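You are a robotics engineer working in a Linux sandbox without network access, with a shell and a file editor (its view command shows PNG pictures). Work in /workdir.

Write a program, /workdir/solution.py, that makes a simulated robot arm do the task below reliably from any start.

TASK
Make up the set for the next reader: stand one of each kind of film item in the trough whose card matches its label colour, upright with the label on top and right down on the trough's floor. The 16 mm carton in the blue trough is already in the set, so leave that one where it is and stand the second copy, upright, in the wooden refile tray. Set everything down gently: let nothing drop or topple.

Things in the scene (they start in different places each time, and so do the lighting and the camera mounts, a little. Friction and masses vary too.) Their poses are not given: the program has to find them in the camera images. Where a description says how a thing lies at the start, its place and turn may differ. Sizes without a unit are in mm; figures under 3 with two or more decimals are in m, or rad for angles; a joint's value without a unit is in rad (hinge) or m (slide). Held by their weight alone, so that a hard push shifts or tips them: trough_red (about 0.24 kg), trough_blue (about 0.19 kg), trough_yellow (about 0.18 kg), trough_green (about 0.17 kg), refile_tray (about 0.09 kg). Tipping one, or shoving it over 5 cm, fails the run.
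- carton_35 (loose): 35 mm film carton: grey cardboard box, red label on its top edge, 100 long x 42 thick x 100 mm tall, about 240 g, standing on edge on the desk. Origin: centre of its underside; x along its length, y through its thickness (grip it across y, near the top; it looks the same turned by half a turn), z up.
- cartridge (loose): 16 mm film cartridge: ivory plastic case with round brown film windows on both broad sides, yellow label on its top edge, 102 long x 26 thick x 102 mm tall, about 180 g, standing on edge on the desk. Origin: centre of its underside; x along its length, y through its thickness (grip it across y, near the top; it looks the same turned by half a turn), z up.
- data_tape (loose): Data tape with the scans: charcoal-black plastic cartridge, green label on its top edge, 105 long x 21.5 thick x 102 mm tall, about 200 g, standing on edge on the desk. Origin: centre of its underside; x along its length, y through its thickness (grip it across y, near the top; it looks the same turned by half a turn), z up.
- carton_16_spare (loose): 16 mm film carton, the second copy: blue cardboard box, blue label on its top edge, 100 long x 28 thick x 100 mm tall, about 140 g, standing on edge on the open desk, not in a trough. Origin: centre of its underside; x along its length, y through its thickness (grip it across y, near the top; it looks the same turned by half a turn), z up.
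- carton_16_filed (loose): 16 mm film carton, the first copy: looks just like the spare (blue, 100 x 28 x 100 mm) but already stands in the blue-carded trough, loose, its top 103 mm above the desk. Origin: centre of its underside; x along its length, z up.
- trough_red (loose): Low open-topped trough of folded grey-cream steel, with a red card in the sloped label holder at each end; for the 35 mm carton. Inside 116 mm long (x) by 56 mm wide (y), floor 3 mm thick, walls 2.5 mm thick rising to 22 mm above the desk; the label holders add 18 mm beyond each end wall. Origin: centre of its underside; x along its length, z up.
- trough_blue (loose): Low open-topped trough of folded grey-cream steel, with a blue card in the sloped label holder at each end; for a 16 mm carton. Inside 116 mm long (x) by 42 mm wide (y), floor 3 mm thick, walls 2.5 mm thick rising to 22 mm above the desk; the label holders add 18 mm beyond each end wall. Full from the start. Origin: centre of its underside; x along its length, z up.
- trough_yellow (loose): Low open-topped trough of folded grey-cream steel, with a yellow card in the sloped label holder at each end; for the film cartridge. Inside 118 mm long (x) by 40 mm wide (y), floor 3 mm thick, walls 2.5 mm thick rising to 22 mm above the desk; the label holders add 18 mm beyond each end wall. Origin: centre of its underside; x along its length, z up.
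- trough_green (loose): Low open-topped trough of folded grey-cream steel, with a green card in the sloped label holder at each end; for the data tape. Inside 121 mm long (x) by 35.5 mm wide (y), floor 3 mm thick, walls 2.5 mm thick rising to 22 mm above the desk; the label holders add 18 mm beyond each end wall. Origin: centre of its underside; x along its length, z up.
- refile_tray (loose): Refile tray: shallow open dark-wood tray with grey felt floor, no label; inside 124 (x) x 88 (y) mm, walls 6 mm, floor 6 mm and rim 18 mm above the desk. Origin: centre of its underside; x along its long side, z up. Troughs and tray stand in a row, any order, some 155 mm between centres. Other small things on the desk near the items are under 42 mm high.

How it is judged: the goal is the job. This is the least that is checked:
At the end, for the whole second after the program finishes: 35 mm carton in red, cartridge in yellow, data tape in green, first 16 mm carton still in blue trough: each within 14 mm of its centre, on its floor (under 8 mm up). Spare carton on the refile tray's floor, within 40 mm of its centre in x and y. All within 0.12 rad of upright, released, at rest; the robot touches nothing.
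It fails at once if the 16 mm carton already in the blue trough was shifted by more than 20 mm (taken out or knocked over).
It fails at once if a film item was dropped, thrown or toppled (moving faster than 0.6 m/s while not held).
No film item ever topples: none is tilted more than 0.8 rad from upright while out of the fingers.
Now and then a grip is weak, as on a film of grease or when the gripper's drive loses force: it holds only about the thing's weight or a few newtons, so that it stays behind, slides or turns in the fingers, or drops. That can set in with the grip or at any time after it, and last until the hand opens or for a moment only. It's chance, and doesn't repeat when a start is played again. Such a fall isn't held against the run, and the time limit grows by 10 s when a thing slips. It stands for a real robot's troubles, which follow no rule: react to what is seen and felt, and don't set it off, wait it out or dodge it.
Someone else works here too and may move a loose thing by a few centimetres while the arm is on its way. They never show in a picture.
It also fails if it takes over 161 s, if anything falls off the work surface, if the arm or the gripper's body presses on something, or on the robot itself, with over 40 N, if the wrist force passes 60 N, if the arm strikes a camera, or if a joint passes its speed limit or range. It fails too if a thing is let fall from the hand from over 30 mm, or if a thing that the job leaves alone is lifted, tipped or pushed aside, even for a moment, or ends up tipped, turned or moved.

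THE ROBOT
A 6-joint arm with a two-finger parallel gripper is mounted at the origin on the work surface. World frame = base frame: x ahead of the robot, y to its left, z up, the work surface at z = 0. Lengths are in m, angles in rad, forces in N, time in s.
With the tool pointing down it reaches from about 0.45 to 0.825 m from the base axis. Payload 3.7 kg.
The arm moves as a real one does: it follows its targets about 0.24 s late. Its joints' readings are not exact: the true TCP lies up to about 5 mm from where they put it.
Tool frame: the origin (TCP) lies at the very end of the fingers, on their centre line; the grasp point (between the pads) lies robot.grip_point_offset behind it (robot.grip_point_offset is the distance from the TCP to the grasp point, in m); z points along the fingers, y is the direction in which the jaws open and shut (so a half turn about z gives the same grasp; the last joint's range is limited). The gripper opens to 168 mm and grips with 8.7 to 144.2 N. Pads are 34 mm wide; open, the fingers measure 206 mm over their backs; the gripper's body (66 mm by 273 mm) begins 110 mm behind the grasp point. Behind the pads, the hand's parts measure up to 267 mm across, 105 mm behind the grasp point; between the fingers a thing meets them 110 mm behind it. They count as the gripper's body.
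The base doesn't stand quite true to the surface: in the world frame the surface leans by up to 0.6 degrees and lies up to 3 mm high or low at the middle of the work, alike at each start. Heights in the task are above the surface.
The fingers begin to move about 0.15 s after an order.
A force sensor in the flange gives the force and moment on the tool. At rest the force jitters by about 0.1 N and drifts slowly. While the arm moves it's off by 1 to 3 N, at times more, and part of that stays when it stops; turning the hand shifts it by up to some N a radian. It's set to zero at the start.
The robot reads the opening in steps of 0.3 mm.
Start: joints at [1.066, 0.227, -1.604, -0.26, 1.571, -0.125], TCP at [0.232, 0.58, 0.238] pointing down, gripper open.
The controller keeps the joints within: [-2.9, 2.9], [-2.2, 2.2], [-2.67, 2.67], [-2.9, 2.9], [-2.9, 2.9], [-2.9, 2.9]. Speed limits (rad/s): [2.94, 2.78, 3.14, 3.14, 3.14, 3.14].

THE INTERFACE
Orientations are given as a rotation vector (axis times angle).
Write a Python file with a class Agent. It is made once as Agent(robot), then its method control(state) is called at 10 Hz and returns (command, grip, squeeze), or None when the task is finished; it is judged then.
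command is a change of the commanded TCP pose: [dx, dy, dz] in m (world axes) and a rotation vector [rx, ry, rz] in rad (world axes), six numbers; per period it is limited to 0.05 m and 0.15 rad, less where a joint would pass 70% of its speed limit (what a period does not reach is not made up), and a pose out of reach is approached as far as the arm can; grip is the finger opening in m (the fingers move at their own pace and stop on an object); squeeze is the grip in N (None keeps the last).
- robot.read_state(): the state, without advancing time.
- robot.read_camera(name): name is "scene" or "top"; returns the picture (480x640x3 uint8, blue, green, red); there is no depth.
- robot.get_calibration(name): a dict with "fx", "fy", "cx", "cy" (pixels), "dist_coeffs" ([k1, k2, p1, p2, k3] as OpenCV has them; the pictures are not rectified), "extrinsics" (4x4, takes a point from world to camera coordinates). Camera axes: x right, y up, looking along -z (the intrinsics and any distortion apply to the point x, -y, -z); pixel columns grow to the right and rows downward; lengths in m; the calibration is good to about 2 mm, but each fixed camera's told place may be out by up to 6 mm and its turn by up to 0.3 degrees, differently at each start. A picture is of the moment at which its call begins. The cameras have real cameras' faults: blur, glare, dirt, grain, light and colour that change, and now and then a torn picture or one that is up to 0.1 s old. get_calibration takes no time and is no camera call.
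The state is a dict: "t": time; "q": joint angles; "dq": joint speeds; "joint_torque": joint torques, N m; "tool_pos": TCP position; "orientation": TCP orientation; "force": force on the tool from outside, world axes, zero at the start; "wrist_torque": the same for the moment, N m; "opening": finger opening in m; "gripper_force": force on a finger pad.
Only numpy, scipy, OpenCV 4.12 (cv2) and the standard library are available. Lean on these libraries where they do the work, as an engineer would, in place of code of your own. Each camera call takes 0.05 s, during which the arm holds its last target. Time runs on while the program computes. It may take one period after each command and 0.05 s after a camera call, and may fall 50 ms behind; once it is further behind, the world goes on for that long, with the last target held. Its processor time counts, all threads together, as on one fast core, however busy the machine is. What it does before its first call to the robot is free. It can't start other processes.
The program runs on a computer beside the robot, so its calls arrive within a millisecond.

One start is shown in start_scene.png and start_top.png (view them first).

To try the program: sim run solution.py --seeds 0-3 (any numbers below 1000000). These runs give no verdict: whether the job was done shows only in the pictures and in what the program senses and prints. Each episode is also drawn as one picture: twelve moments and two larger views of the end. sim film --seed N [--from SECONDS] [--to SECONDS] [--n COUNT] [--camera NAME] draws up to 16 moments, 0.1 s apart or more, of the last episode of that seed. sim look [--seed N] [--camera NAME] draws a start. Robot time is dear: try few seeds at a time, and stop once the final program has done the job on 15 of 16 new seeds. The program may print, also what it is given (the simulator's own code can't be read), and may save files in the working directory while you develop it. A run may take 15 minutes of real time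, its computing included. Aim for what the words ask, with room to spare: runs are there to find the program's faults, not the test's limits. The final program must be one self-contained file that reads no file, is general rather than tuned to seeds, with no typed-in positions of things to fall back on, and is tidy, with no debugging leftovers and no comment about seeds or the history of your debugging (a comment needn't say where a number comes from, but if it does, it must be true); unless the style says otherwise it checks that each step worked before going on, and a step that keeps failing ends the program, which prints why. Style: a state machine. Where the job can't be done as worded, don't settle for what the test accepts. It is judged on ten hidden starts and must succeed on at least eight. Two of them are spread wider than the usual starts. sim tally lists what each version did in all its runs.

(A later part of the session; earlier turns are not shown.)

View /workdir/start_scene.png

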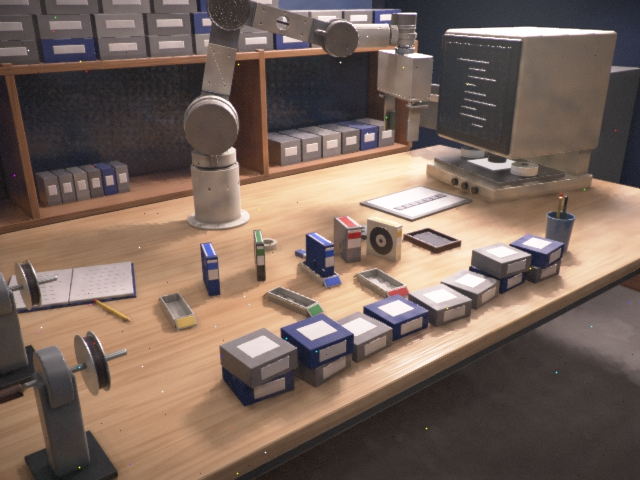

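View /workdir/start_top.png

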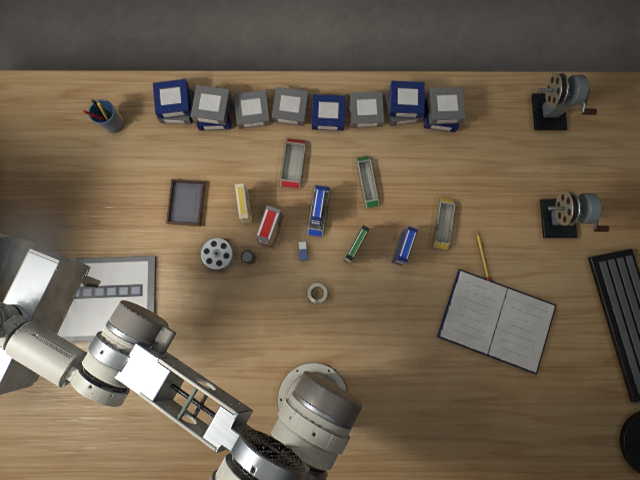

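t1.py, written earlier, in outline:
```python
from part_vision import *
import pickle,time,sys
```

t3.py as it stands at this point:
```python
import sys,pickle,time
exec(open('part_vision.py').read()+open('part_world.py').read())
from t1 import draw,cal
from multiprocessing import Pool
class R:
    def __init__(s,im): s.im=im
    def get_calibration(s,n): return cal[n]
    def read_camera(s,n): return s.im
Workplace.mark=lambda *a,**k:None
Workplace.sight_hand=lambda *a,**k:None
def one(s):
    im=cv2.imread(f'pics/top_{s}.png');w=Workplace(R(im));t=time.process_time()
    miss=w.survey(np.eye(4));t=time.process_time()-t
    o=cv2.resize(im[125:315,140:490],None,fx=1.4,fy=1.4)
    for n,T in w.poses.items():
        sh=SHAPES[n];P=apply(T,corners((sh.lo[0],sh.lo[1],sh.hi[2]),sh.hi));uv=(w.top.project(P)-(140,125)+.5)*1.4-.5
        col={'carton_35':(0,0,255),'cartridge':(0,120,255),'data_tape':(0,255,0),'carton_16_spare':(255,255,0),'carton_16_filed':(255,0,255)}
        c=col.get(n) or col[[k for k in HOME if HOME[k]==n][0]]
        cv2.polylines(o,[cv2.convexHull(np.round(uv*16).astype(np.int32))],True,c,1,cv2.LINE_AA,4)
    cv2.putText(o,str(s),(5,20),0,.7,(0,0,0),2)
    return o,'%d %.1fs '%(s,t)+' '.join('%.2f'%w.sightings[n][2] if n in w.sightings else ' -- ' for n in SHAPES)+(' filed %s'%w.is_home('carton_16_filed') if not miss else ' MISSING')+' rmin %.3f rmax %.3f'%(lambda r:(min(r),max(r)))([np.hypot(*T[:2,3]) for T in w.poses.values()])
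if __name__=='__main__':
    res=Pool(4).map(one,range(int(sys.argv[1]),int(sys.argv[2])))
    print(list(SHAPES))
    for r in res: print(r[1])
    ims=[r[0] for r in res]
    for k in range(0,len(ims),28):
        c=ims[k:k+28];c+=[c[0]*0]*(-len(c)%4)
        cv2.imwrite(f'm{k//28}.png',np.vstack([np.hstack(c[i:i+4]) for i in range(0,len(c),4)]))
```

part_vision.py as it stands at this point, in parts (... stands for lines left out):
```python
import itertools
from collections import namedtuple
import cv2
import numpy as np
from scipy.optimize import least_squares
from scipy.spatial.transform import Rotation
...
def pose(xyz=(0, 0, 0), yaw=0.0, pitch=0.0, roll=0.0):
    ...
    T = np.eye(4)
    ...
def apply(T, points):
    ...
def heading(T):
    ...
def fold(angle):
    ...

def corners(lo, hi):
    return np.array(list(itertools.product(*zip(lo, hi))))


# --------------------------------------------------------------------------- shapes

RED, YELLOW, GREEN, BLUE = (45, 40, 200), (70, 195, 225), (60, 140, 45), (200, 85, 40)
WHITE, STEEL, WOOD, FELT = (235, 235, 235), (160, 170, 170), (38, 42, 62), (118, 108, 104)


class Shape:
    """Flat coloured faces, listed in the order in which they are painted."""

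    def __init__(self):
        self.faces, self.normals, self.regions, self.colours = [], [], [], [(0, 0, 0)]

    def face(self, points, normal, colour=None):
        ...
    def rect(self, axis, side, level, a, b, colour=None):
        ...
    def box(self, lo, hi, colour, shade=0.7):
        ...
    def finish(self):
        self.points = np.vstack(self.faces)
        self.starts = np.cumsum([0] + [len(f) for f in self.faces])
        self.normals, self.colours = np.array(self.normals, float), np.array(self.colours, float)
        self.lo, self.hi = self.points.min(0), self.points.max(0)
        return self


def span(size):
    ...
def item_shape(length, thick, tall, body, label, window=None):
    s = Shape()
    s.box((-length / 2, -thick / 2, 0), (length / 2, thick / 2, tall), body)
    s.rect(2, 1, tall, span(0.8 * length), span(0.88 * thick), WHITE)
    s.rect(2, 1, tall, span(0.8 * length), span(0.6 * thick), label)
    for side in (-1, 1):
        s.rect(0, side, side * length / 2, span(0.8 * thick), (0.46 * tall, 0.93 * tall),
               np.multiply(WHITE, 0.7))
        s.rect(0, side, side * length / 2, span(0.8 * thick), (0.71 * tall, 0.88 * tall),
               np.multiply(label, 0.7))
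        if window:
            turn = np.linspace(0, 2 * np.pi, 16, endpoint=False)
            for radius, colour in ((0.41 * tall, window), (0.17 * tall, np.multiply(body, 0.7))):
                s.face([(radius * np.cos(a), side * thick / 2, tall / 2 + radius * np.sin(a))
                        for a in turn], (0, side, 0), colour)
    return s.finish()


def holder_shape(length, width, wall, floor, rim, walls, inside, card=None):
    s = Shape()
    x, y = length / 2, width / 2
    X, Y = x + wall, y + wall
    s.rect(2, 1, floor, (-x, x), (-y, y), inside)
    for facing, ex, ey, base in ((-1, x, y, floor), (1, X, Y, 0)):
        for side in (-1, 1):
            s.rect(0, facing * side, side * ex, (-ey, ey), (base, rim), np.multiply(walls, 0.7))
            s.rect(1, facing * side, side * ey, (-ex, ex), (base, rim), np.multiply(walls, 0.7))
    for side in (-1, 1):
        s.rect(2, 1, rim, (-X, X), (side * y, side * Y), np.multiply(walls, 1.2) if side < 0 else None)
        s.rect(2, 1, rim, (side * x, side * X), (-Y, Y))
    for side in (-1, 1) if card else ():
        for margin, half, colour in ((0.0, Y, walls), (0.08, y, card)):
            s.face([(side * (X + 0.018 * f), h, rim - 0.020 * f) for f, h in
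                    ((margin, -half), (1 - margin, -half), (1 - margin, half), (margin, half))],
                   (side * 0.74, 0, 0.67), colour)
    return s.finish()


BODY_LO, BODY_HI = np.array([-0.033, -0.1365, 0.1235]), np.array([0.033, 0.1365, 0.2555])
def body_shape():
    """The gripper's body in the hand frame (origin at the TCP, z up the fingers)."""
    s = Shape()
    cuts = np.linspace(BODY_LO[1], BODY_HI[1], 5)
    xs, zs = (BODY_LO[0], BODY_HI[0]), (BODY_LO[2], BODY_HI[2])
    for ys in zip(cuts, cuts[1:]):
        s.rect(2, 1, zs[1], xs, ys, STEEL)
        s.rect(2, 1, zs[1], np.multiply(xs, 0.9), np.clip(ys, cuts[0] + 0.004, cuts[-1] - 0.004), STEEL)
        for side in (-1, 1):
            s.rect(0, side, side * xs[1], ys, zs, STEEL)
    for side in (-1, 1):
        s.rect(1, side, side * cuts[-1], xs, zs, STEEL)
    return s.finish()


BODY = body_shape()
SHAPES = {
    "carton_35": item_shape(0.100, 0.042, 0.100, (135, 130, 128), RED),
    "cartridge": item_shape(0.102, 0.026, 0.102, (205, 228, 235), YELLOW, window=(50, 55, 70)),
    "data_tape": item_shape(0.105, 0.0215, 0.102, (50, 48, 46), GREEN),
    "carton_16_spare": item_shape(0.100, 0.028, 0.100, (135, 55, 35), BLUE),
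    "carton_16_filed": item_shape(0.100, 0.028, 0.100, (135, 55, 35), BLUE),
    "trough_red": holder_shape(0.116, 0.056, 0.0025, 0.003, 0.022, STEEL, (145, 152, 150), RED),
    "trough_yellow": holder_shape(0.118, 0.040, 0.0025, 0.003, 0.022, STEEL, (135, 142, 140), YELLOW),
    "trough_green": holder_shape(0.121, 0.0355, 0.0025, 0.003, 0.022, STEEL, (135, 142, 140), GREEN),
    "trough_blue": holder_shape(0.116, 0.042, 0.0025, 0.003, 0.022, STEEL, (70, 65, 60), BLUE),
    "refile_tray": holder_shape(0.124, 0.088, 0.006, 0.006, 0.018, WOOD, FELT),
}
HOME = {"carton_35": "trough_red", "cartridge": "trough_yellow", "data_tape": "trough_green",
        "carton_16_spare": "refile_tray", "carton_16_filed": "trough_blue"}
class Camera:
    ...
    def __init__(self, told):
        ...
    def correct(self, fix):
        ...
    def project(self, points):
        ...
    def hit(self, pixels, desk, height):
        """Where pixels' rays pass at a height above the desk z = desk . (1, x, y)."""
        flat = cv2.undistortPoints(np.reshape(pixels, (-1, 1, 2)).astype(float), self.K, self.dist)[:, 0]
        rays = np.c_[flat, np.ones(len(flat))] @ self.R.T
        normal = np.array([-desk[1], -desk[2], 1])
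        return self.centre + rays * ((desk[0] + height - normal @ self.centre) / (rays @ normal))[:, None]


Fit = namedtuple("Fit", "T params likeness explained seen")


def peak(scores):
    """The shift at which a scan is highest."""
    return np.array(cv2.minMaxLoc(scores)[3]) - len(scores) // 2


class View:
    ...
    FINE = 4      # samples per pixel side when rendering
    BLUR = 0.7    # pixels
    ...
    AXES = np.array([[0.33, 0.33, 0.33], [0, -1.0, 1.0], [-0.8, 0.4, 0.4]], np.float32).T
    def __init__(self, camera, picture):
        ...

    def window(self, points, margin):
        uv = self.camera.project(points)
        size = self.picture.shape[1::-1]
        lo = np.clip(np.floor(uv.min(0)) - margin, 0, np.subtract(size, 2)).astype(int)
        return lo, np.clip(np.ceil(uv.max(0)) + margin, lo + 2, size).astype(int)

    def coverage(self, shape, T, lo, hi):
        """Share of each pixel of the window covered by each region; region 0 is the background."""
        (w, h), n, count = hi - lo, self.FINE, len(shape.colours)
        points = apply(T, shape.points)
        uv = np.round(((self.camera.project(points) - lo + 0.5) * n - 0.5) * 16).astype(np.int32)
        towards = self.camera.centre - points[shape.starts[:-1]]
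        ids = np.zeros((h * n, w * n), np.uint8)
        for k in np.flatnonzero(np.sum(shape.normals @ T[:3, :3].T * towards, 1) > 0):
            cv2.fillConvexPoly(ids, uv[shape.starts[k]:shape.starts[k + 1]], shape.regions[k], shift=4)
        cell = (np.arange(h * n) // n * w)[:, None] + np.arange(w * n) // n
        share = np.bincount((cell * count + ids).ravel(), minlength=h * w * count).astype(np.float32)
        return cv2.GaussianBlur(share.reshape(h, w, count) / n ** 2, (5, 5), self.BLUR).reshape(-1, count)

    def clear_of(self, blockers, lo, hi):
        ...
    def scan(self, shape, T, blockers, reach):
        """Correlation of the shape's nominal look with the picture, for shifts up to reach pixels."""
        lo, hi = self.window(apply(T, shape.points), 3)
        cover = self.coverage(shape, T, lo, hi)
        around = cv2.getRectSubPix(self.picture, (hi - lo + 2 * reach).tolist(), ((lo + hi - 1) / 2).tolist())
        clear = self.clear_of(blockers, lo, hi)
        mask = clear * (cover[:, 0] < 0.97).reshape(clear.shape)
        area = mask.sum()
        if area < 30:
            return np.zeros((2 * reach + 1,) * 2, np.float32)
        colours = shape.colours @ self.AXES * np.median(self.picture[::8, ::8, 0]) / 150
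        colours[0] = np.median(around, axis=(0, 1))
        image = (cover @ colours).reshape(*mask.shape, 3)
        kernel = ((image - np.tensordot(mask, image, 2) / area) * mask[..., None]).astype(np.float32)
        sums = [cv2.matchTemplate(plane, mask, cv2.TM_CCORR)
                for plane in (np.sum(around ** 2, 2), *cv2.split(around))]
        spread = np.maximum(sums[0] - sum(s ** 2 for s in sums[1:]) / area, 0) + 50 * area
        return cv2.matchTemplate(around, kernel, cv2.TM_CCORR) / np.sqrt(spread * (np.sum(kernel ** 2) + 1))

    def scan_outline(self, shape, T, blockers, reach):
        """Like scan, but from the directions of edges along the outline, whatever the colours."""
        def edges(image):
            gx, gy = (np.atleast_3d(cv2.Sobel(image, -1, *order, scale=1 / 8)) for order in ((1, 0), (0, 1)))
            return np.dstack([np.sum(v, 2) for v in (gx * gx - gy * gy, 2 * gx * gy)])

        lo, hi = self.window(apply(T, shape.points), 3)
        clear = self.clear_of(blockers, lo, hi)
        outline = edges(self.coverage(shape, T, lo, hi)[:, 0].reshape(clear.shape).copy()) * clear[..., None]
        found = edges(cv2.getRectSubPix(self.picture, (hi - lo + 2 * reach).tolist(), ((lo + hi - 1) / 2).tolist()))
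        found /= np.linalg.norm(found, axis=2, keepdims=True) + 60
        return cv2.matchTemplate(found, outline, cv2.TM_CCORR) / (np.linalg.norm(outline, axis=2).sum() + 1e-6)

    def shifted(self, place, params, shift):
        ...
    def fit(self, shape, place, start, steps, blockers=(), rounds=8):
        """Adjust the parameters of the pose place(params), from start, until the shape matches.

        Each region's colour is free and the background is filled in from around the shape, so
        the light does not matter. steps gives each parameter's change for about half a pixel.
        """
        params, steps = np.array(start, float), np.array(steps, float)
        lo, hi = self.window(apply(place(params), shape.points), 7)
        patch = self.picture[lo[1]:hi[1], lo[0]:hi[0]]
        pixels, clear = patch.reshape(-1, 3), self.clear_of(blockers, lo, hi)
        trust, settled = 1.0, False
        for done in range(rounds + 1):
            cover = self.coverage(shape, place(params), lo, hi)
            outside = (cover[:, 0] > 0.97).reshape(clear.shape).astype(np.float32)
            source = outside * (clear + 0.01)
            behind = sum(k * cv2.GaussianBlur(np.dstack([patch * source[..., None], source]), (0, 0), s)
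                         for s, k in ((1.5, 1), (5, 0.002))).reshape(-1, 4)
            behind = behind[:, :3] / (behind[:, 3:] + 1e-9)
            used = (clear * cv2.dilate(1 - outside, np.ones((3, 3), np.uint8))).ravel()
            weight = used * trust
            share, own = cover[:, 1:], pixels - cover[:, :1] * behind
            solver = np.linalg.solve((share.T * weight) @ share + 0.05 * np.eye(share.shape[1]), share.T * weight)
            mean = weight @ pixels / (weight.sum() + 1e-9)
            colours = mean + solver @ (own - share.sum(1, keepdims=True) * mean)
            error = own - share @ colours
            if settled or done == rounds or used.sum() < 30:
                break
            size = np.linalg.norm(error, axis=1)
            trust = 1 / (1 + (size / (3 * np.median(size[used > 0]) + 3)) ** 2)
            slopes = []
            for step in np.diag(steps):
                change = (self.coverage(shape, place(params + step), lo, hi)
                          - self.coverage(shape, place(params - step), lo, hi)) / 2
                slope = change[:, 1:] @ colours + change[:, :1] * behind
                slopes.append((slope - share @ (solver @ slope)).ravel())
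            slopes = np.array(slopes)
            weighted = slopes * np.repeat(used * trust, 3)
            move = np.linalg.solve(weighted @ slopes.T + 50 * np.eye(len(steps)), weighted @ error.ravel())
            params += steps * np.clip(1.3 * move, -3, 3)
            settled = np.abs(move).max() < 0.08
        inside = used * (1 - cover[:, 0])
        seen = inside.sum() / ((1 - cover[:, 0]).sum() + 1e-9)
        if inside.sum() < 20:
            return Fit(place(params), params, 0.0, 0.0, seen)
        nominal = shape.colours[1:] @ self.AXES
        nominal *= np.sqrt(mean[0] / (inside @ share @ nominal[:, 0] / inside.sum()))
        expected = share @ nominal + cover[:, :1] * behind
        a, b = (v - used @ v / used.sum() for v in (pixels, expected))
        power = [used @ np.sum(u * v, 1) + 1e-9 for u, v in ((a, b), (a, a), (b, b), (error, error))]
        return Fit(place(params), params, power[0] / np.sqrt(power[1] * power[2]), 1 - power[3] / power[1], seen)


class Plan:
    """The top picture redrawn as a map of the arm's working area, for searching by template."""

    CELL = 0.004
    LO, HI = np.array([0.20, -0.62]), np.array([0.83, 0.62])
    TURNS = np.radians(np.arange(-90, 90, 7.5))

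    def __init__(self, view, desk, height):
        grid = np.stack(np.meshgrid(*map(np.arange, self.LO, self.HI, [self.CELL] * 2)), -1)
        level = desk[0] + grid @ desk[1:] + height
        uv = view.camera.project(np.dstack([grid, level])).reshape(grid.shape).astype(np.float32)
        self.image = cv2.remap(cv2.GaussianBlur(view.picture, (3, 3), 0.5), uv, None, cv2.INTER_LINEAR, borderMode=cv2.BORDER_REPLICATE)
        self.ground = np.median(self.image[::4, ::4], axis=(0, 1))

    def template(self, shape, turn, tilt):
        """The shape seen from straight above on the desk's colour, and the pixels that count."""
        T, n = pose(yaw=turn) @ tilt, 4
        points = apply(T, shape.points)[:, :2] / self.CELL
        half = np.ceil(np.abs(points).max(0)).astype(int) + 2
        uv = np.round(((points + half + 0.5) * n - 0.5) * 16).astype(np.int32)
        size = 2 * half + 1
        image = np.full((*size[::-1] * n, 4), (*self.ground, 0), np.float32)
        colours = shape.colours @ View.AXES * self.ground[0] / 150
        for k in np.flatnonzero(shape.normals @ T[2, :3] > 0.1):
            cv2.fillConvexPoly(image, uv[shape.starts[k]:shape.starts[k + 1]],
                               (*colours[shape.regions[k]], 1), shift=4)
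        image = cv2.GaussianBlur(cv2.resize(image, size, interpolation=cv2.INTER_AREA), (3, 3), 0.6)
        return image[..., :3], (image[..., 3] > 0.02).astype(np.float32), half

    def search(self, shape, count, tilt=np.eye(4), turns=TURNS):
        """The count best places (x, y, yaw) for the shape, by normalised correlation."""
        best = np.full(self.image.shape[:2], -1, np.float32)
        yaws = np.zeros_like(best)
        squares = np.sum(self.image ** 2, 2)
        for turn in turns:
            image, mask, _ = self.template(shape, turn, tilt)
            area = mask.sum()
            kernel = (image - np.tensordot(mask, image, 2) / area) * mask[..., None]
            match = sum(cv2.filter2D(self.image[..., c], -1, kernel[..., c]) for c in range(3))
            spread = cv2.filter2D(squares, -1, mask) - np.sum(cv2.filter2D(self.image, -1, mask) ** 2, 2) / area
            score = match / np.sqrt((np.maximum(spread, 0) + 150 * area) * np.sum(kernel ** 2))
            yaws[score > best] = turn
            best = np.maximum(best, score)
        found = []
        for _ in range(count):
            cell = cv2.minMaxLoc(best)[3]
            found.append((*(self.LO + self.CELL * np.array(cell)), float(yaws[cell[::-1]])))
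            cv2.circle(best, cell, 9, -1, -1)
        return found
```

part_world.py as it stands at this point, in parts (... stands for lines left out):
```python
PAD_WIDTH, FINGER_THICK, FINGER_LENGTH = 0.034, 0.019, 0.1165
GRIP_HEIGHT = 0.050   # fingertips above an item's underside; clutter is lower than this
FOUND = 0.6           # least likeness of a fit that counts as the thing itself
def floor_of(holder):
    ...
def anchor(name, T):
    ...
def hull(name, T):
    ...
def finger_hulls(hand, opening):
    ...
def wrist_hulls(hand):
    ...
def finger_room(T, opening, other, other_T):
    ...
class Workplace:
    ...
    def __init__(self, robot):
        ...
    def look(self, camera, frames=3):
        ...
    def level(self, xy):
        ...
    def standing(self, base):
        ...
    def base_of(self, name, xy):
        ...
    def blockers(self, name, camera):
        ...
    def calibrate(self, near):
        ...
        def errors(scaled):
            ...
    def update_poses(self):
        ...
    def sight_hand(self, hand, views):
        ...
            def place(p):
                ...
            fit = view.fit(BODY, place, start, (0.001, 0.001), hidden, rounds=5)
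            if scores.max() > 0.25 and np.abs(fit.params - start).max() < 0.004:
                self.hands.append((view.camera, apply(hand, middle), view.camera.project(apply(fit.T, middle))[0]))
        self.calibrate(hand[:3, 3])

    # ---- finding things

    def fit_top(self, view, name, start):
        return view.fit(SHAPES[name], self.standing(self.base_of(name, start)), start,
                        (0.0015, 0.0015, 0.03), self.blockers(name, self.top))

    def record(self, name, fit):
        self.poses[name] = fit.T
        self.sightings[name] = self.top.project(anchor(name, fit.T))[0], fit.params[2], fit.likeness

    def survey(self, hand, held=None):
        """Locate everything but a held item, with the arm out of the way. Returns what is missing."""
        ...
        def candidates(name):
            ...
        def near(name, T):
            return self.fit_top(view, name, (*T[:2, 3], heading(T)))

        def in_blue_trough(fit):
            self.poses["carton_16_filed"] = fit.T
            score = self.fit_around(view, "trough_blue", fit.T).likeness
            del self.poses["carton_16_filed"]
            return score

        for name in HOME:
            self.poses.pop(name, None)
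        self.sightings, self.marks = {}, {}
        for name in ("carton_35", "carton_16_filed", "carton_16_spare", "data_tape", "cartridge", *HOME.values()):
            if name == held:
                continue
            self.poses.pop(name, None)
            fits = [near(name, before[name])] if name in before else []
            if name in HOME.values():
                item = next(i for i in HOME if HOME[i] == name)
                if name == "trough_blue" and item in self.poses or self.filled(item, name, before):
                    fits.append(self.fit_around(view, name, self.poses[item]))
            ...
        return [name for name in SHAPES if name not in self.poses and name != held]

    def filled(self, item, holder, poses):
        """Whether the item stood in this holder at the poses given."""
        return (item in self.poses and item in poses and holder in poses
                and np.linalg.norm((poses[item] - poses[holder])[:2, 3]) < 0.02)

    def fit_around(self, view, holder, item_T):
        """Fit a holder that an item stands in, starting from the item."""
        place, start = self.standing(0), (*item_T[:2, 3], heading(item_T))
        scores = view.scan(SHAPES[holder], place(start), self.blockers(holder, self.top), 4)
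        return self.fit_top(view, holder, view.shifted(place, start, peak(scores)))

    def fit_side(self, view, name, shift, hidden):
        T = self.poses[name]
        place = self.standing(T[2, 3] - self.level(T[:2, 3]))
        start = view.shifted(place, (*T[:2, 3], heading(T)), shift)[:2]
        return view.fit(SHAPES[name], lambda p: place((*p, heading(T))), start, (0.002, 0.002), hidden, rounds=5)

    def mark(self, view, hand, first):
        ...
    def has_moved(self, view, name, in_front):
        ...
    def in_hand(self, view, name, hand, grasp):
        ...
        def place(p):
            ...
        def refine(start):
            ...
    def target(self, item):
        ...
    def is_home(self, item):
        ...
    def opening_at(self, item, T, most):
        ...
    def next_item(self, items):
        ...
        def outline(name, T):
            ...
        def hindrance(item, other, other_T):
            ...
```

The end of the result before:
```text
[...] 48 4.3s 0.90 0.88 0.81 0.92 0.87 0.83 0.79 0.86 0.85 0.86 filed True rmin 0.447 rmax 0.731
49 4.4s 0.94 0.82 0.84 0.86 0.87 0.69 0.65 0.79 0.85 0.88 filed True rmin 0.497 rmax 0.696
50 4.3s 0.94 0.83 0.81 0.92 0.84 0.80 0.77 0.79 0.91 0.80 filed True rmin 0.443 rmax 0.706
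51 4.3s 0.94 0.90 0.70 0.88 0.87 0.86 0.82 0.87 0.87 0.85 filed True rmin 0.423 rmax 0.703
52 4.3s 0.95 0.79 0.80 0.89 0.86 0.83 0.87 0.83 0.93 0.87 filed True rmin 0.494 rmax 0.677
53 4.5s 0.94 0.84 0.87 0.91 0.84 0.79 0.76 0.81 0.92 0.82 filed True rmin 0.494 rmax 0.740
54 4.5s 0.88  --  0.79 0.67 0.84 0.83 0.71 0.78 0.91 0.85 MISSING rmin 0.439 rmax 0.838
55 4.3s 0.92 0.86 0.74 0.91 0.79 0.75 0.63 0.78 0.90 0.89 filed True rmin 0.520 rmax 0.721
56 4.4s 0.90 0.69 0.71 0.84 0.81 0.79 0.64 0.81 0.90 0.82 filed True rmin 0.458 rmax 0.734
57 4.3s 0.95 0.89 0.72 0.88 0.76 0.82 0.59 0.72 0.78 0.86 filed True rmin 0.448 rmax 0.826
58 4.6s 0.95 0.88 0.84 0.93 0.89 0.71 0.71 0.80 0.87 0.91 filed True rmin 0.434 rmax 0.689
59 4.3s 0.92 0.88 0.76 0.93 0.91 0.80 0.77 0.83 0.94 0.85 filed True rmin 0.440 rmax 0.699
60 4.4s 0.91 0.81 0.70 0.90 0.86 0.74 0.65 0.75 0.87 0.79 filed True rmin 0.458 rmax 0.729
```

```bash
cd /workdir; cat > t4.py <<'E'
from t3 import *
from t1 import draw
ims=[]
for s,n in [(15,'refile_tray'),(17,'data_tape'),(39,'data_tape'),(47,'cartridge'),(54,'cartridge'),(57,'trough_yellow')]:
    o,txt=one(s);im=cv2.imread(f'pics/top_{s}.png');w=Workplace(R(im));v=View(w.top,im)
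    c=Plan(v,w.desk,.101 if n in HOME else .015).search(SHAPES[n],5)
    print(s,n,[(np.round(x,3).tolist(),np.round(w.fit_top(v,n,x)[2:4],2).tolist()) for x in c])
    ims.append(cv2.resize(o,None,fx=1.9,fy=1.9,interpolation=cv2.INTER_CUBIC))
cv2.imwrite('z.png',np.vstack([np.hstack(ims[i:i+2]) for i in(0,2,4)]))
E
OMP_NUM_THREADS=1 python3 t4.py
```

View /workdir/z.png

```text
15 refile_tray [([0.632, -0.068, 0.0], [0.9, 0.87]), ([0.604, -0.364, 0.131], [0.53, 0.59]), ([0.712, 0.12, 0.131], [0.41, 0.31]), ([0.592, -0.068, 0.0], [0.42, 0.39]), ([0.296, -0.432, -0.393], [0.55, 0.84])]
17 data_tape [([0.416, 0.188, -0.262], [0.57, 0.8]), ([0.516, 0.268, -0.131], [0.23, 0.84]), ([0.436, -0.156, -0.262], [0.42, 0.81]), ([0.616, -0.152, -0.131], [0.36, 0.74]), ([0.68, 0.164, 0.0], [0.55, 0.8])]
39 data_tape [([0.412, -0.176, 0.131], [0.54, 0.61]), ([0.6, -0.104, 0.0], [0.31, 0.73]), ([0.664, 0.04, -0.131], [0.27, 0.84]), ([0.552, -0.176, -0.131], [0.41, 0.73]), ([0.528, -0.092, -1.44], [-0.14, 0.71])]
47 cartridge [([0.572, 0.1, 0.262], [0.3, 0.79]), ([0.4, 0.2, 0.131], [0.55, 0.87]), ([0.484, 0.344, -1.047], [0.41, 0.47]), ([0.448, -0.116, 0.0], [0.5, 0.74]), ([0.544, -0.352, 0.131], [0.36, 0.84])]
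54 cartridge [([0.484, -0.292, -0.524], [0.53, 0.89]), ([0.572, 0.06, -0.131], [0.57, 0.69]), ([0.672, 0.268, 0.131], [0.52, 0.74]), ([0.536, 0.064, -0.131], [0.54, 0.67]), ([0.564, -0.1, 0.0], [0.36, 0.86])]
57 trough_yellow [([0.584, -0.26, 0.0], [0.49, 0.74]), ([0.596, 0.072, -0.131], [0.58, 0.77]), ([0.828, -0.072, -1.047], [0.58, 0.61]), ([0.516, -0.152, 0.0], [0.45, 0.58]), ([0.824, -0.424, 1.44], [0.28, 0.59])]
```

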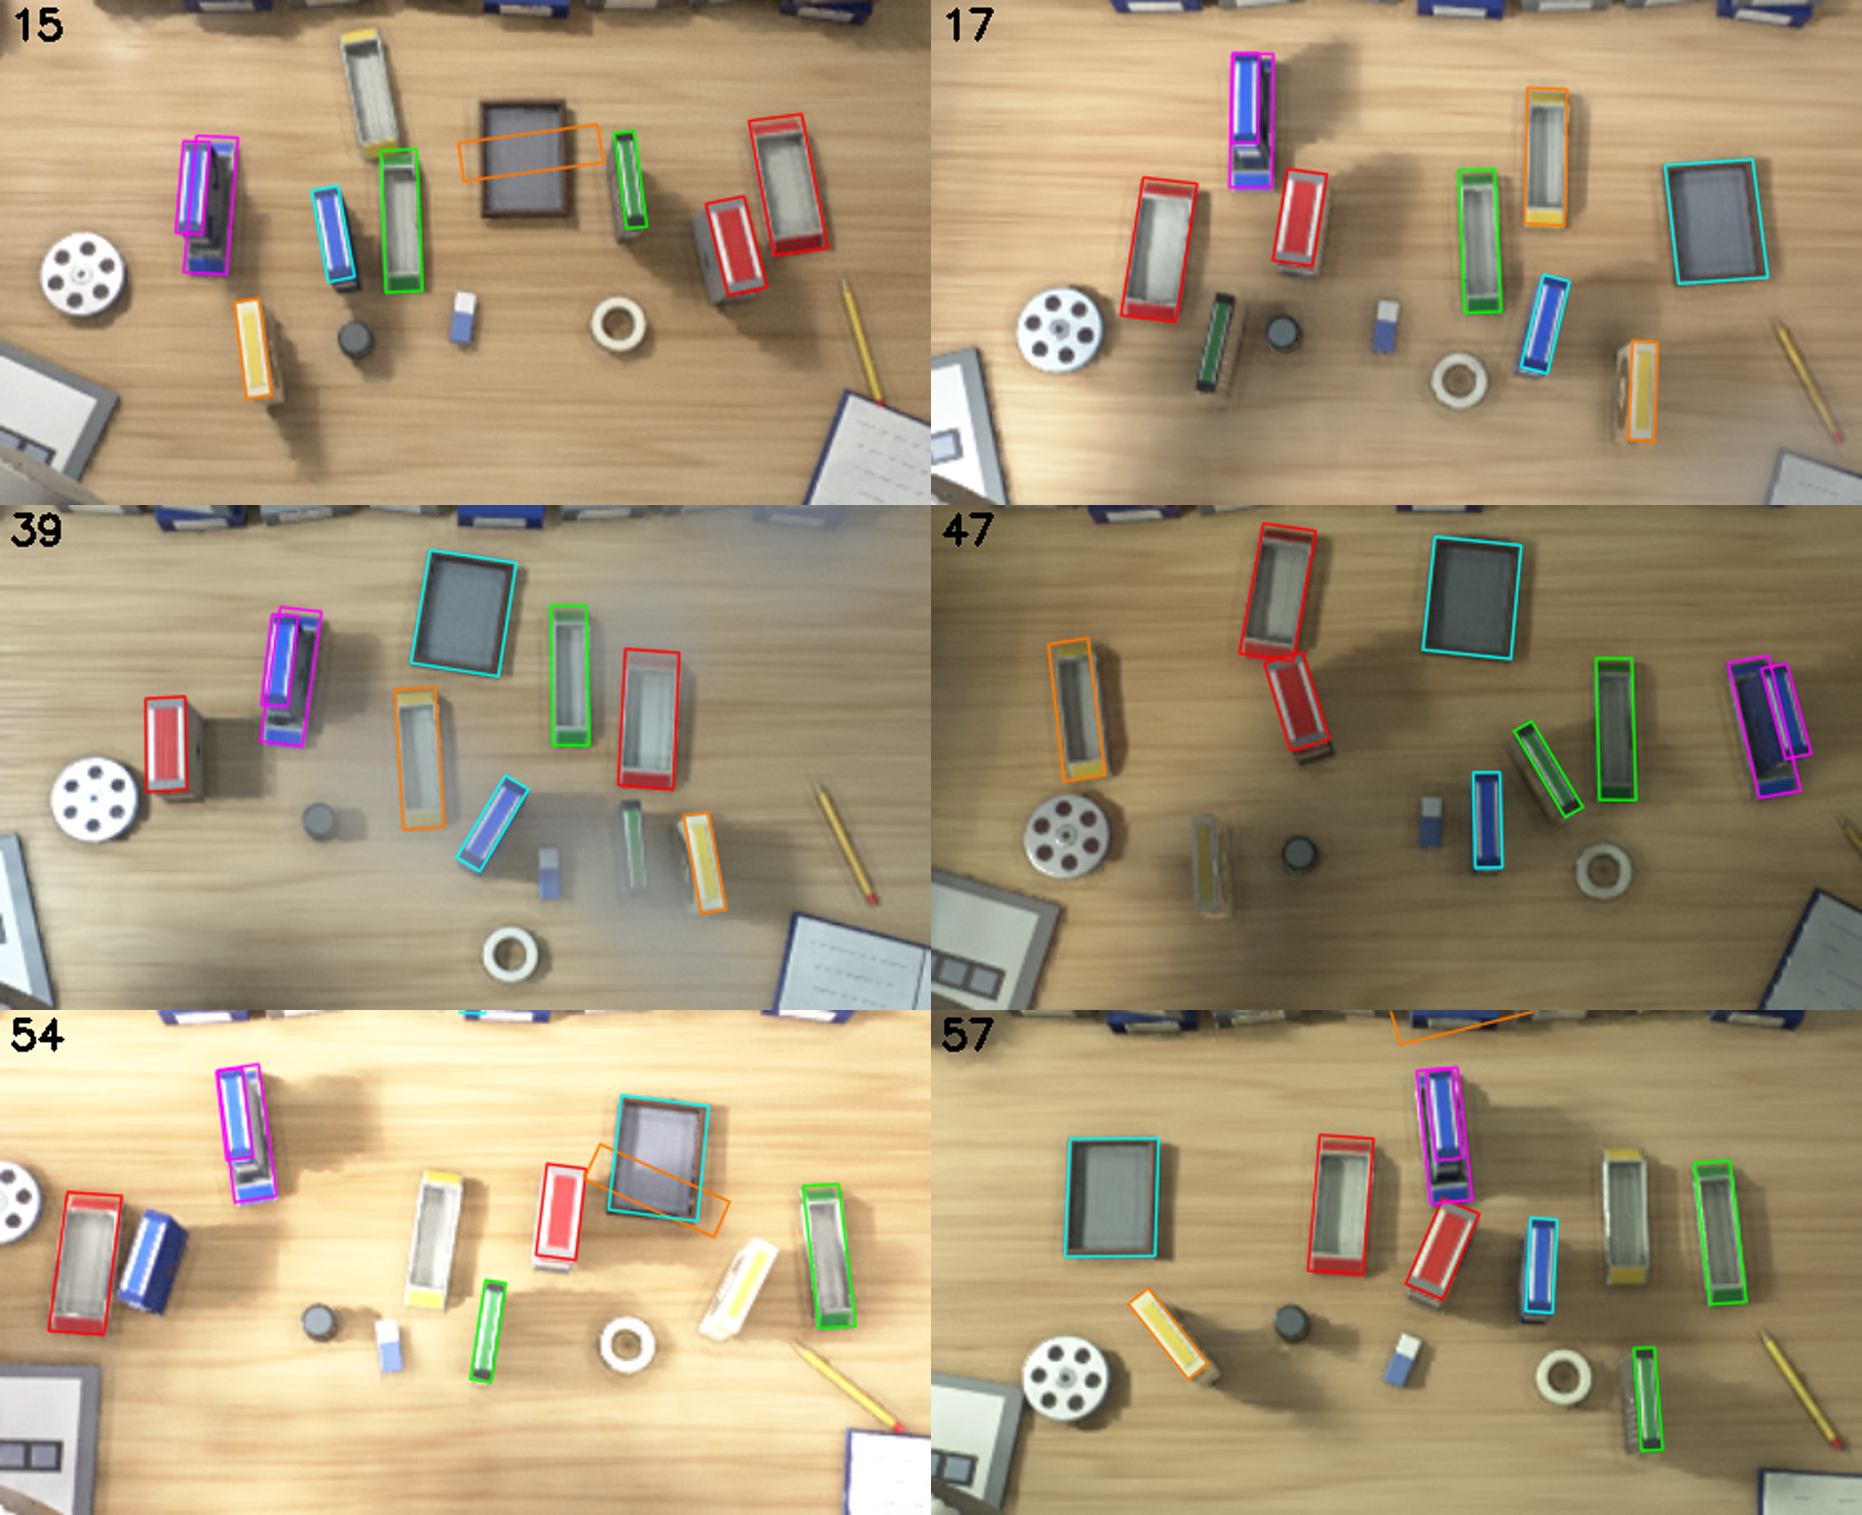

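```bash
cd /workdir; for s in $(seq 61 112); do sim look --seed $s --camera top >/dev/null; mv pics/look_$s.png pics/top_$s.png; done
python3 - <<'E'
s=open('part_vision.py').read()
a=s.index("        nominal = shape.colours[1:] @ self.AXES");b=s.index("class Plan:")
s=s[:a]+'''        nominal = shape.colours[1:] @ self.AXES
        nominal *= mean[0] / (inside @ share @ nominal[:, 0] / inside.sum()) if shape is BODY else \\
            (inside @ share @ colours[:, 0]) / (inside @ share @ nominal[:, 0])
        expected = (share @ nominal + cover[:, :1] * behind).reshape(patch.shape)
        edges = [self.soft_edges(image)[used > 0] for image in (patch, expected)]
        likeness = np.sum(edges[0] * edges[1]) / (np.linalg.norm(edges[0]) * np.linalg.norm(edges[1]) + 1e-9)
        area = used @ share
        self.dbg = colours, area, np.median(behind, 0)
        return Fit(place(params), params, likeness, self.tint(shape, colours, area), seen)

    @staticmethod
    def soft_edges(image):
        """Colour gradients per pixel, with strong ones toned down."""
        image = cv2.GaussianBlur(image.astype(np.float32), (3, 3), 0.6)
        slopes = np.dstack([cv2.Sobel(image, -1, *order, scale=1 / 8) for order in ((1, 0), (0, 1))]).reshape(-1, 6)
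        return slopes / np.sqrt(np.linalg.norm(slopes, axis=1, keepdims=True) + 8)

    def tint(self, shape, colours, area):
        """How far the labels stand out from their pale surround in their own hue: 1 is as drawn."""
        if not shape.labels:
            return 1.0
        label, surround = (np.array(regions) - 1 for regions in (shape.labels, shape.surrounds))
        found, drawn = (np.average(c[label], 0, area[label] + 1e-6) - np.average(c[surround], 0, area[surround] + 1e-6)
                        for c in (colours, shape.colours[1:] @ self.AXES))
        return found[1:] @ drawn[1:] / (np.hypot(np.linalg.norm(found[1:]), 15) * np.linalg.norm(drawn[1:]))


'''+s[b:]
s=s.replace("        self.faces, self.normals, self.regions, self.colours = [], [], [], [(0, 0, 0)]\n","        self.faces, self.normals, self.regions, self.colours = [], [], [], [(0, 0, 0)]\n        self.labels, self.surrounds = [], []   # the regions that tell things apart by colour\n")
s=s.replace("span(0.6 * thick), label)\n","span(0.6 * thick), label)\n    s.surrounds, s.labels = [s.regions[-2]], [s.regions[-1]]\n")
s=s.replace("inside)\n    for facing","inside)\n    s.surrounds = [s.regions[-1]]\n    for facing")
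s=s.replace("(side * 0.74, 0, 0.67), colour)\n","(side * 0.74, 0, 0.67), colour)\n        s.labels.append(s.regions[-1])\n")
s=s.replace("likeness explained seen","likeness tint seen")
s=s.replace('''        nominal *= mean[0] / (inside @ share @ nominal[:, 0] / inside.sum()) if shape is BODY else \\
            (inside''','''        nominal *= (inside''')
# band-pass search
a=s.index("        self.ground = np.median");b=s.index("    def template")
s=s[:a]+'''        self.ground = np.median(self.image[::4, ::4], axis=(0, 1))
        self.image = self.detail(self.image)

    @staticmethod
    def detail(image):
        """The image without its slow changes, and with strong contrast toned down."""
        image = image - cv2.GaussianBlur(image, (0, 0), 2.0)
        return image / np.sqrt(np.linalg.norm(image, axis=2, keepdims=True) + 10)

'''+s[b:]
s=s.replace("astype(int) + 2\n","astype(int) + 4\n")
s=s.replace("return image[..., :3], (image[..., 3] > 0.02).astype(np.float32), half","return self.detail(image[..., :3].copy()), (image[..., 3] > 0.02).astype(np.float32)")
a=s.index("            image, mask, _ = self.template");b=s.index("            yaws[score")
s=s[:a]+'''            image, mask = self.template(shape, turn, tilt)
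            kernel = image * mask[..., None]
            match = sum(cv2.filter2D(self.image[..., c], -1, kernel[..., c]) for c in range(3))
            score = match / np.sqrt((cv2.filter2D(squares, -1, mask) + 2 * mask.sum()) * np.sum(kernel ** 2))
'''+s[b:]
open('part_vision.py','w').write(s)
E
cat > t5.py <<'E'
from t3 import *
def f(s):
    im=cv2.imread(f'pics/top_{s}.png');w=Workplace(R(im));v=View(w.top,im);P={h:Plan(v,w.desk,h) for h in(.101,.015)};out={}
    for n in SHAPES:
        if n in('carton_16_filed','trough_blue'): continue
        c=P[.101 if n in HOME else .015].search(SHAPES[n],6);L=[]
        for x in c:
            ft=w.fit_top(v,n,x);L.append((ft,v.dbg))
        out[n]=[(tuple(a),b) for a,b in L]
    return out
if __name__=='__main__':
    res=Pool(4).map(f,range(1,113));pickle.dump(res,open('cands.pkl','wb'))
    for n in res[0]:
        rows=[]
        for s,r in enumerate(res,1):
            c=r[n];sc=[x[0][2]*(.5+.5*x[0][3]) for x in c];o=np.argsort(sc)[::-1];k=2 if '16' in n else 1
            tr=[o[0]];rest=[]
            for i in o[1:]:
                if min(np.linalg.norm(c[i][0][1][:2]-c[j][0][1][:2]) for j in tr)>.045:(tr if len(tr)<k else rest).append(i)
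            rows.append((sc[tr[-1]],sc[rest[0]] if rest else 0,s,max(tr),c[tr[-1]][0][2],c[tr[-1]][0][3]))
        rows=np.array(rows);print(n,'true pct',np.percentile(rows[:,0],[0,5,50]).round(2),'false pct',np.percentile(rows[:,1],[50,95,100]).round(2),'rank',np.bincount(rows[:,3].astype(int)))
        print('   worst',rows[np.argsort(rows[:,0]-rows[:,1])[:4]].round(2).tolist())
        cols=[];ar=[]
        for r in res:
            b=max(r[n],key=lambda x:x[0][2]*(.5+.5*x[0][3]))[1];cols.append(b[0]@np.linalg.inv(View.AXES)*150/b[2][0]);ar.append(b[1])
        cols,ar=np.array(cols),np.array(ar)
        print('   ',[(k+1,SHAPES[n].colours[k+1].astype(int).tolist(),np.median(cols[ar[:,k]>6,k],0).astype(int).tolist()) for k in range(ar.shape[1]) if (ar[:,k]>6).sum()>20])
E
OMP_NUM_THREADS=1 python3 t5.py
```

```text
carton_35 true pct [0.81 0.84 0.9 ] false pct [0.32 0.43 0.51] rank [112]
   worst [[0.86, 0.46, 56.0, 0.0, 0.86, 1.0], [0.91, 0.51, 52.0, 0.0, 0.92, 0.99], [0.9, 0.49, 82.0, 0.0, 0.9, 1.0], [0.87, 0.46, 46.0, 0.0, 0.87, 0.99]]
    [(1, [94, 91, 89], [81, 99, 115]), (3, [94, 91, 89], [65, 71, 79]), (4, [94, 91, 89], [151, 163, 172]), (6, [135, 130, 128], [149, 146, 144]), (7, [235, 235, 235], [278, 286, 269]), (8, [45, 40, 200], [70, 70, 218]), (9, [164, 164, 164], [144, 155, 168]), (10, [31, 28, 140], [77, 90, 161])]
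cartridge true pct [0.57 0.72 0.82] false pct [0.47 0.58 0.62] rank [112]
   worst [[0.57, 0.45, 47.0, 0.0, 0.59, 0.94], [0.63, 0.49, 11.0, 0.0, 0.65, 0.96], [0.69, 0.52, 37.0, 0.0, 0.69, 0.99], [0.76, 0.57, 92.0, 0.0, 0.76, 0.99]]
    [(1, [143, 159, 164], [102, 137, 162]), (3, [143, 159, 164], [85, 114, 133]), (4, [143, 159, 164], [164, 205, 222]), (6, [205, 228, 235], [203, 231, 235]), (7, [235, 235, 235], [265, 248, 243]), (8, [70, 195, 225], [111, 216, 240]), (9, [164, 164, 164], [156, 187, 209]), (10, [49, 136, 157], [79, 128, 160]), (11, [50, 55, 70], [60, 84, 102]), (12, [143, 159, 164], [93, 121, 138]), (15, [50, 55, 70], [107, 124, 147]), (16, [143, 159, 164], [186, 215, 226])]
data_tape true pct [0.49 0.63 0.75] false pct [0.27 0.37 0.49] rank [112]
   worst [[0.49, 0.26, 17.0, 0.0, 0.5, 0.97], [0.64, 0.4, 67.0, 0.0, 0.65, 0.95], [0.68, 0.42, 13.0, 0.0, 0.69, 0.97], [0.77, 0.49, 48.0, 0.0, 0.78, 0.97]]
    [(1, [35, 33, 32], [86, 120, 144]), (3, [35, 33, 32], [65, 89, 108]), (4, [35, 33, 32], [105, 129, 143]), (6, [50, 48, 46], [62, 64, 68]), (7, [235, 235, 235], [226, 208, 241]), (8, [60, 140, 45], [105, 166, 93]), (9, [164, 164, 164], [126, 138, 156]), (10, [42, 98, 31], [155, 199, 192])]
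carton_16_spare true pct [0.65 0.72 0.81] false pct [0.5  0.57 0.6 ] rank [  0 110   2]
   worst [[0.7, 0.55, 44.0, 2.0, 0.7, 0.98], [0.74, 0.58, 54.0, 1.0, 0.74, 0.98], [0.68, 0.52, 90.0, 1.0, 0.68, 0.99], [0.72, 0.53, 11.0, 1.0, 0.74, 0.94]]
    [(1, [94, 38, 24], [83, 92, 113]), (3, [94, 38, 24], [57, 34, 35]), (4, [94, 38, 24], [137, 113, 116]), (6, [135, 55, 35], [127, 66, 57]), (7, [235, 235, 235], [242, 276, 285]), (8, [200, 85, 40], [230, 111, 76]), (9, [164, 164, 164], [121, 127, 132]), (10, [140, 59, 28], [158, 142, 146])]
trough_red true pct [0.5  0.66 0.74] false pct [0.44 0.5  0.57] rank [112]
   worst [[0.59, 0.5, 49.0, 0.0, 0.6, 0.98], [0.5, 0.36, 31.0, 0.0, 0.5, 0.99], [0.73, 0.57, 103.0, 0.0, 0.73, 0.99], [0.63, 0.44, 58.0, 0.0, 0.63, 0.99]]
    [(1, [145, 152, 150], [155, 165, 165]), (3, [112, 118, 118], [162, 175, 167]), (4, [112, 118, 118], [83, 96, 96]), (5, [112, 118, 118], [-4, -8, -10]), (7, [112, 118, 118], [2, 20, 34]), (9, [112, 118, 118], [108, 121, 135]), (10, [192, 204, 204], [201, 205, 198]), (11, [160, 170, 170], [148, 166, 122]), (12, [45, 40, 200], [52, 53, 171]), (13, [160, 170, 170], [164, 177, 147]), (14, [45, 40, 200], [53, 60, 172])]
trough_yellow true pct [0.41 0.55 0.68] false pct [0.41 0.49 0.53] rank [110   1   0   1]
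   worst [[0.41, 0.37, 26.0, 1.0, 0.46, 0.74], [0.48, 0.41, 57.0, 3.0, 0.54, 0.79], [0.54, 0.46, 22.0, 0.0, 0.54, 0.98], [0.58, 0.49, 49.0, 0.0, 0.59, 0.98]]
    [(1, [135, 142, 140], [141, 150, 150]), (3, [112, 118, 118], [153, 165, 166]), (4, [112, 118, 118], [78, 87, 90]), (5, [112, 118, 118], [15, 12, 15]), (7, [112, 118, 118], [27, 31, 49]), (9, [112, 118, 118], [103, 121, 148]), (10, [192, 204, 204], [205, 210, 203]), (11, [160, 170, 170], [128, 115, 118]), (12, [70, 195, 225], [81, 175, 203]), (13, [160, 170, 170], [131, 128, 130]), (14, [70, 195, 225], [85, 187, 214])]
trough_green true pct [0.41 0.63 0.74] false pct [0.34 0.45 0.53] rank [112]
   worst [[0.41, 0.29, 16.0, 0.0, 0.42, 0.96], [0.62, 0.39, 35.0, 0.0, 0.63, 0.97], [0.72, 0.48, 26.0, 0.0, 0.74, 0.95], [0.59, 0.34, 43.0, 0.0, 0.6, 0.96]]
    [(1, [135, 142, 140], [135, 144, 143]), (3, [112, 118, 118], [154, 168, 164]), (4, [112, 118, 118], [82, 87, 89]), (5, [112, 118, 118], [37, 32, 25]), (7, [112, 118, 118], [27, 27, 43]), (9, [112, 118, 118], [100, 119, 140]), (10, [192, 204, 204], [214, 219, 209]), (11, [160, 170, 170], [141, 135, 176]), (12, [60, 140, 45], [68, 127, 62]), (13, [160, 170, 170], [155, 151, 173]), (14, [60, 140, 45], [66, 128, 70])]
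refile_tray true pct [0.64 0.76 0.85] false pct [0.39 0.47 0.5 ] rank [112]
   worst [[0.64, 0.49, 72.0, 0.0, 0.64, 1.0], [0.7, 0.4, 65.0, 0.0, 0.7, 1.0], [0.77, 0.42, 4.0, 0.0, 0.77, 1.0], [0.69, 0.33, 80.0, 0.0, 0.69, 1.0]]
    [(1, [118, 108, 104], [134, 127, 124]), (3, [26, 29, 43], [37, 60, 106]), (4, [26, 29, 43], [28, 28, 37]), (5, [26, 29, 43], [-28, -41, -61]), (6, [26, 29, 43], [51, 70, 91]), (7, [26, 29, 43], [37, 61, 61]), (9, [26, 29, 43], [79, 91, 110]), (10, [45, 50, 74], [54, 66, 90])]
```

```bash
cd /workdir; python3 - <<'E'
s=open('part_vision.py').read()
s=s.replace("(45, 40, 200), (70, 195, 225), (60, 140, 45), (200, 85, 40)","(58, 58, 195), (90, 195, 222), (75, 140, 68), (215, 100, 65)")
s=s.replace("WHITE, STEEL, WOOD, FELT = (235, 235, 235), (160, 170, 170), (38, 42, 62), (118, 108, 104)","WHITE, STEEL, WOOD, FELT = (245, 245, 245), (165, 172, 170), (45, 55, 75), (134, 127, 124)")
s=s.replace("((0.0, Y, walls), (0.08, y, card))","((0.0, Y, np.multiply(walls, 0.85)), (0.08, y, card))")
s=s.replace("(135, 130, 128), RED","(149, 146, 144), RED").replace("(50, 48, 46), GREEN","(62, 64, 68), GREEN").replace("(135, 55, 35), BLUE","(127, 62, 50), BLUE")
s=s.replace("        self.lo, self.hi = self.points.min(0), self.points.max(0)\n","""        self.lo, self.hi = self.points.min(0), self.points.max(0)
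        self.upright = np.zeros(len(self.colours), bool)
        self.upright[self.regions] = self.normals[:, 2] == 0
""")
s=s.replace("        expected = (share","""        shaded = shape.upright[1:]   # how light a wall is depends much on the lamps
        nominal[shaded] = (nominal[shaded] + colours[shaded]) / 2
        expected = (share""")
a=s.index("    @staticmethod\n    def detail");b=s.index("    def template")
s=s[:a]+s[b:]
s=s.replace("self.detail(","detail(")
s=s.replace("def peak(scores):",'''def detail(image):
    """The image without its slow changes, and with strong contrast toned down."""
    image = image - cv2.GaussianBlur(image, (0, 0), 2.0)
    return (image / np.sqrt(np.linalg.norm(image, axis=2, keepdims=True) + 10)).astype(np.float32)


def peak(scores):''')
a=s.index("        lo, hi = self.window(apply(T, shape.points), 3)\n        cover");b=s.index("    def scan_outline")
s=s[:a]+'''        lo, hi = self.window(apply(T, shape.points), 5)
        cover = self.coverage(shape, T, lo, hi)
        around = self.around(lo, hi, reach)
        clear = self.clear_of(blockers, lo, hi)
        mask = clear * (cover[:, 0] < 0.97).reshape(clear.shape)
        if mask.sum() < 30:
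            return np.zeros((2 * reach + 1,) * 2, np.float32)
        colours = shape.colours @ self.AXES * self.ground[0] / 150
        colours[0] = self.ground
        kernel, around = detail((cover @ colours).reshape(*mask.shape, 3)) * mask[..., None], detail(around)
        spread = cv2.matchTemplate(np.sum(around ** 2, 2), mask, cv2.TM_CCORR) + 2 * mask.sum()
        return cv2.matchTemplate(around, kernel, cv2.TM_CCORR) / np.sqrt(spread * (np.sum(kernel ** 2) + 1))

'''+s[b:]
s=s.replace("edges(cv2.getRectSubPix(self.picture, (hi - lo + 2 * reach).tolist(), ((lo + hi - 1) / 2).tolist()))","edges(self.around(lo, hi, reach))")
s=s.replace("    def coverage(self",'''    def around(self, lo, hi, reach):
        return cv2.getRectSubPix(self.picture, (hi - lo + 2 * reach).tolist(), ((lo + hi - 1) / 2).tolist())

    def coverage(self''')
s=s.replace("@ self.AXES\n\n    def window",'''@ self.AXES
        bare = np.round(camera.project(np.mgrid[0.3:0.8:12j, -0.4:0.4:12j, 0:1].reshape(3, -1).T)).astype(int)
        u, v = np.clip(bare, 0, np.subtract(picture.shape[1::-1], 1)).T
        self.ground = np.median(self.picture[v, u], 0)   # the desk's colour

    def window''')
s=s.replace("        self.ground = np.median(self.image[::4, ::4], axis=(0, 1))\n","        self.ground = view.ground\n")
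open('part_vision.py','w').write(s)
s=open('part_world.py').read()
a=s.index("    def fit_top");b=s.index("    def record")
s=s[:a]+'''    def fit_top(self, view, name, start, reach=3):
        """Fit a thing in the top picture near start (x, y, yaw); a wrong label colour lowers the likeness."""
        shape, place, hidden = SHAPES[name], self.standing(self.base_of(name, start)), self.blockers(name, self.top)
        start = view.shifted(place, start, peak(view.scan(shape, place(start), hidden, reach)))
        fit = view.fit(shape, place, start, (0.0015, 0.0015, 0.03), hidden)
        return fit._replace(likeness=fit.likeness * (1 + fit.tint) / 2)

'''+s[b:]
a=s.index("    def fit_around");b=s.index("    def fit_side")
s=s[:a]+s[b:]
s=s.replace('self.fit_around(view, "trough_blue", fit.T)','near("trough_blue", fit.T)').replace("self.fit_around(view, name, self.poses[item])","near(name, self.poses[item])").replace("(*T[:2, 3], heading(T)))\n\n        def in_blue","(*T[:2, 3], heading(T)), 4)\n\n        def in_blue")
open('part_world.py','w').write(s)
E
OMP_NUM_THREADS=1 python3 t5.py | grep -v '^    \['
```

```text
carton_35 true pct [0.85 0.87 0.92] false pct [0.33 0.44 0.5 ] rank [112]
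   worst [[0.89, 0.5, 56.0, 0.0, 0.89, 1.0], [0.9, 0.49, 46.0, 0.0, 0.9, 0.99], [0.92, 0.49, 82.0, 0.0, 0.92, 0.99], [0.93, 0.5, 52.0, 0.0, 0.93, 0.99]]
cartridge true pct [0.68 0.78 0.86] false pct [0.49 0.64 0.68] rank [111   1]
   worst [[0.69, 0.57, 11.0, 0.0, 0.71, 0.95], [0.81, 0.65, 21.0, 0.0, 0.82, 0.98], [0.82, 0.64, 92.0, 0.0, 0.82, 0.99], [0.81, 0.63, 40.0, 0.0, 0.82, 0.98]]
data_tape true pct [0.59 0.69 0.77] false pct [0.16 0.28 0.39] rank [112]
   worst [[0.74, 0.39, 101.0, 0.0, 0.74, 0.98], [0.65, 0.28, 102.0, 0.0, 0.66, 0.98], [0.79, 0.39, 83.0, 0.0, 0.8, 0.99], [0.59, 0.15, 39.0, 0.0, 0.63, 0.88]]
carton_16_spare true pct [0.67 0.74 0.85] false pct [0.6  0.65 0.7 ] rank [  0 110   1   0   1]
   worst [[0.74, 0.65, 57.0, 1.0, 0.75, 0.99], [0.69, 0.58, 11.0, 1.0, 0.72, 0.92], [0.73, 0.63, 44.0, 2.0, 0.74, 0.99], [0.76, 0.64, 54.0, 1.0, 0.77, 0.97]]
trough_red true pct [0.66 0.69 0.77] false pct [0.45 0.54 0.58] rank [112]
   worst [[0.68, 0.49, 49.0, 0.0, 0.68, 0.98], [0.76, 0.58, 103.0, 0.0, 0.77, 0.99], [0.73, 0.53, 90.0, 0.0, 0.73, 0.98], [0.73, 0.54, 64.0, 0.0, 0.74, 0.99]]
trough_yellow true pct [0.56 0.63 0.73] false pct [0.46 0.57 0.62] rank [112]
   worst [[0.56, 0.53, 15.0, 0.0, 0.56, 0.98], [0.65, 0.62, 89.0, 0.0, 0.67, 0.96], [0.58, 0.49, 102.0, 0.0, 0.59, 0.98], [0.57, 0.46, 39.0, 0.0, 0.58, 0.94]]
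trough_green true pct [0.63 0.68 0.76] false pct [0.28 0.42 0.49] rank [112]
   worst [[0.69, 0.41, 99.0, 0.0, 0.71, 0.93], [0.73, 0.42, 32.0, 0.0, 0.76, 0.92], [0.8, 0.49, 51.0, 0.0, 0.82, 0.95], [0.72, 0.4, 22.0, 0.0, 0.73, 0.97]]
refile_tray true pct [0.66 0.78 0.87] false pct [0.51 0.6  0.62] rank [112]
   worst [[0.66, 0.55, 72.0, 0.0, 0.66, 1.0], [0.8, 0.62, 59.0, 0.0, 0.8, 1.0], [0.7, 0.48, 65.0, 0.0, 0.7, 1.0], [0.85, 0.6, 42.0, 0.0, 0.85, 1.0]]
```

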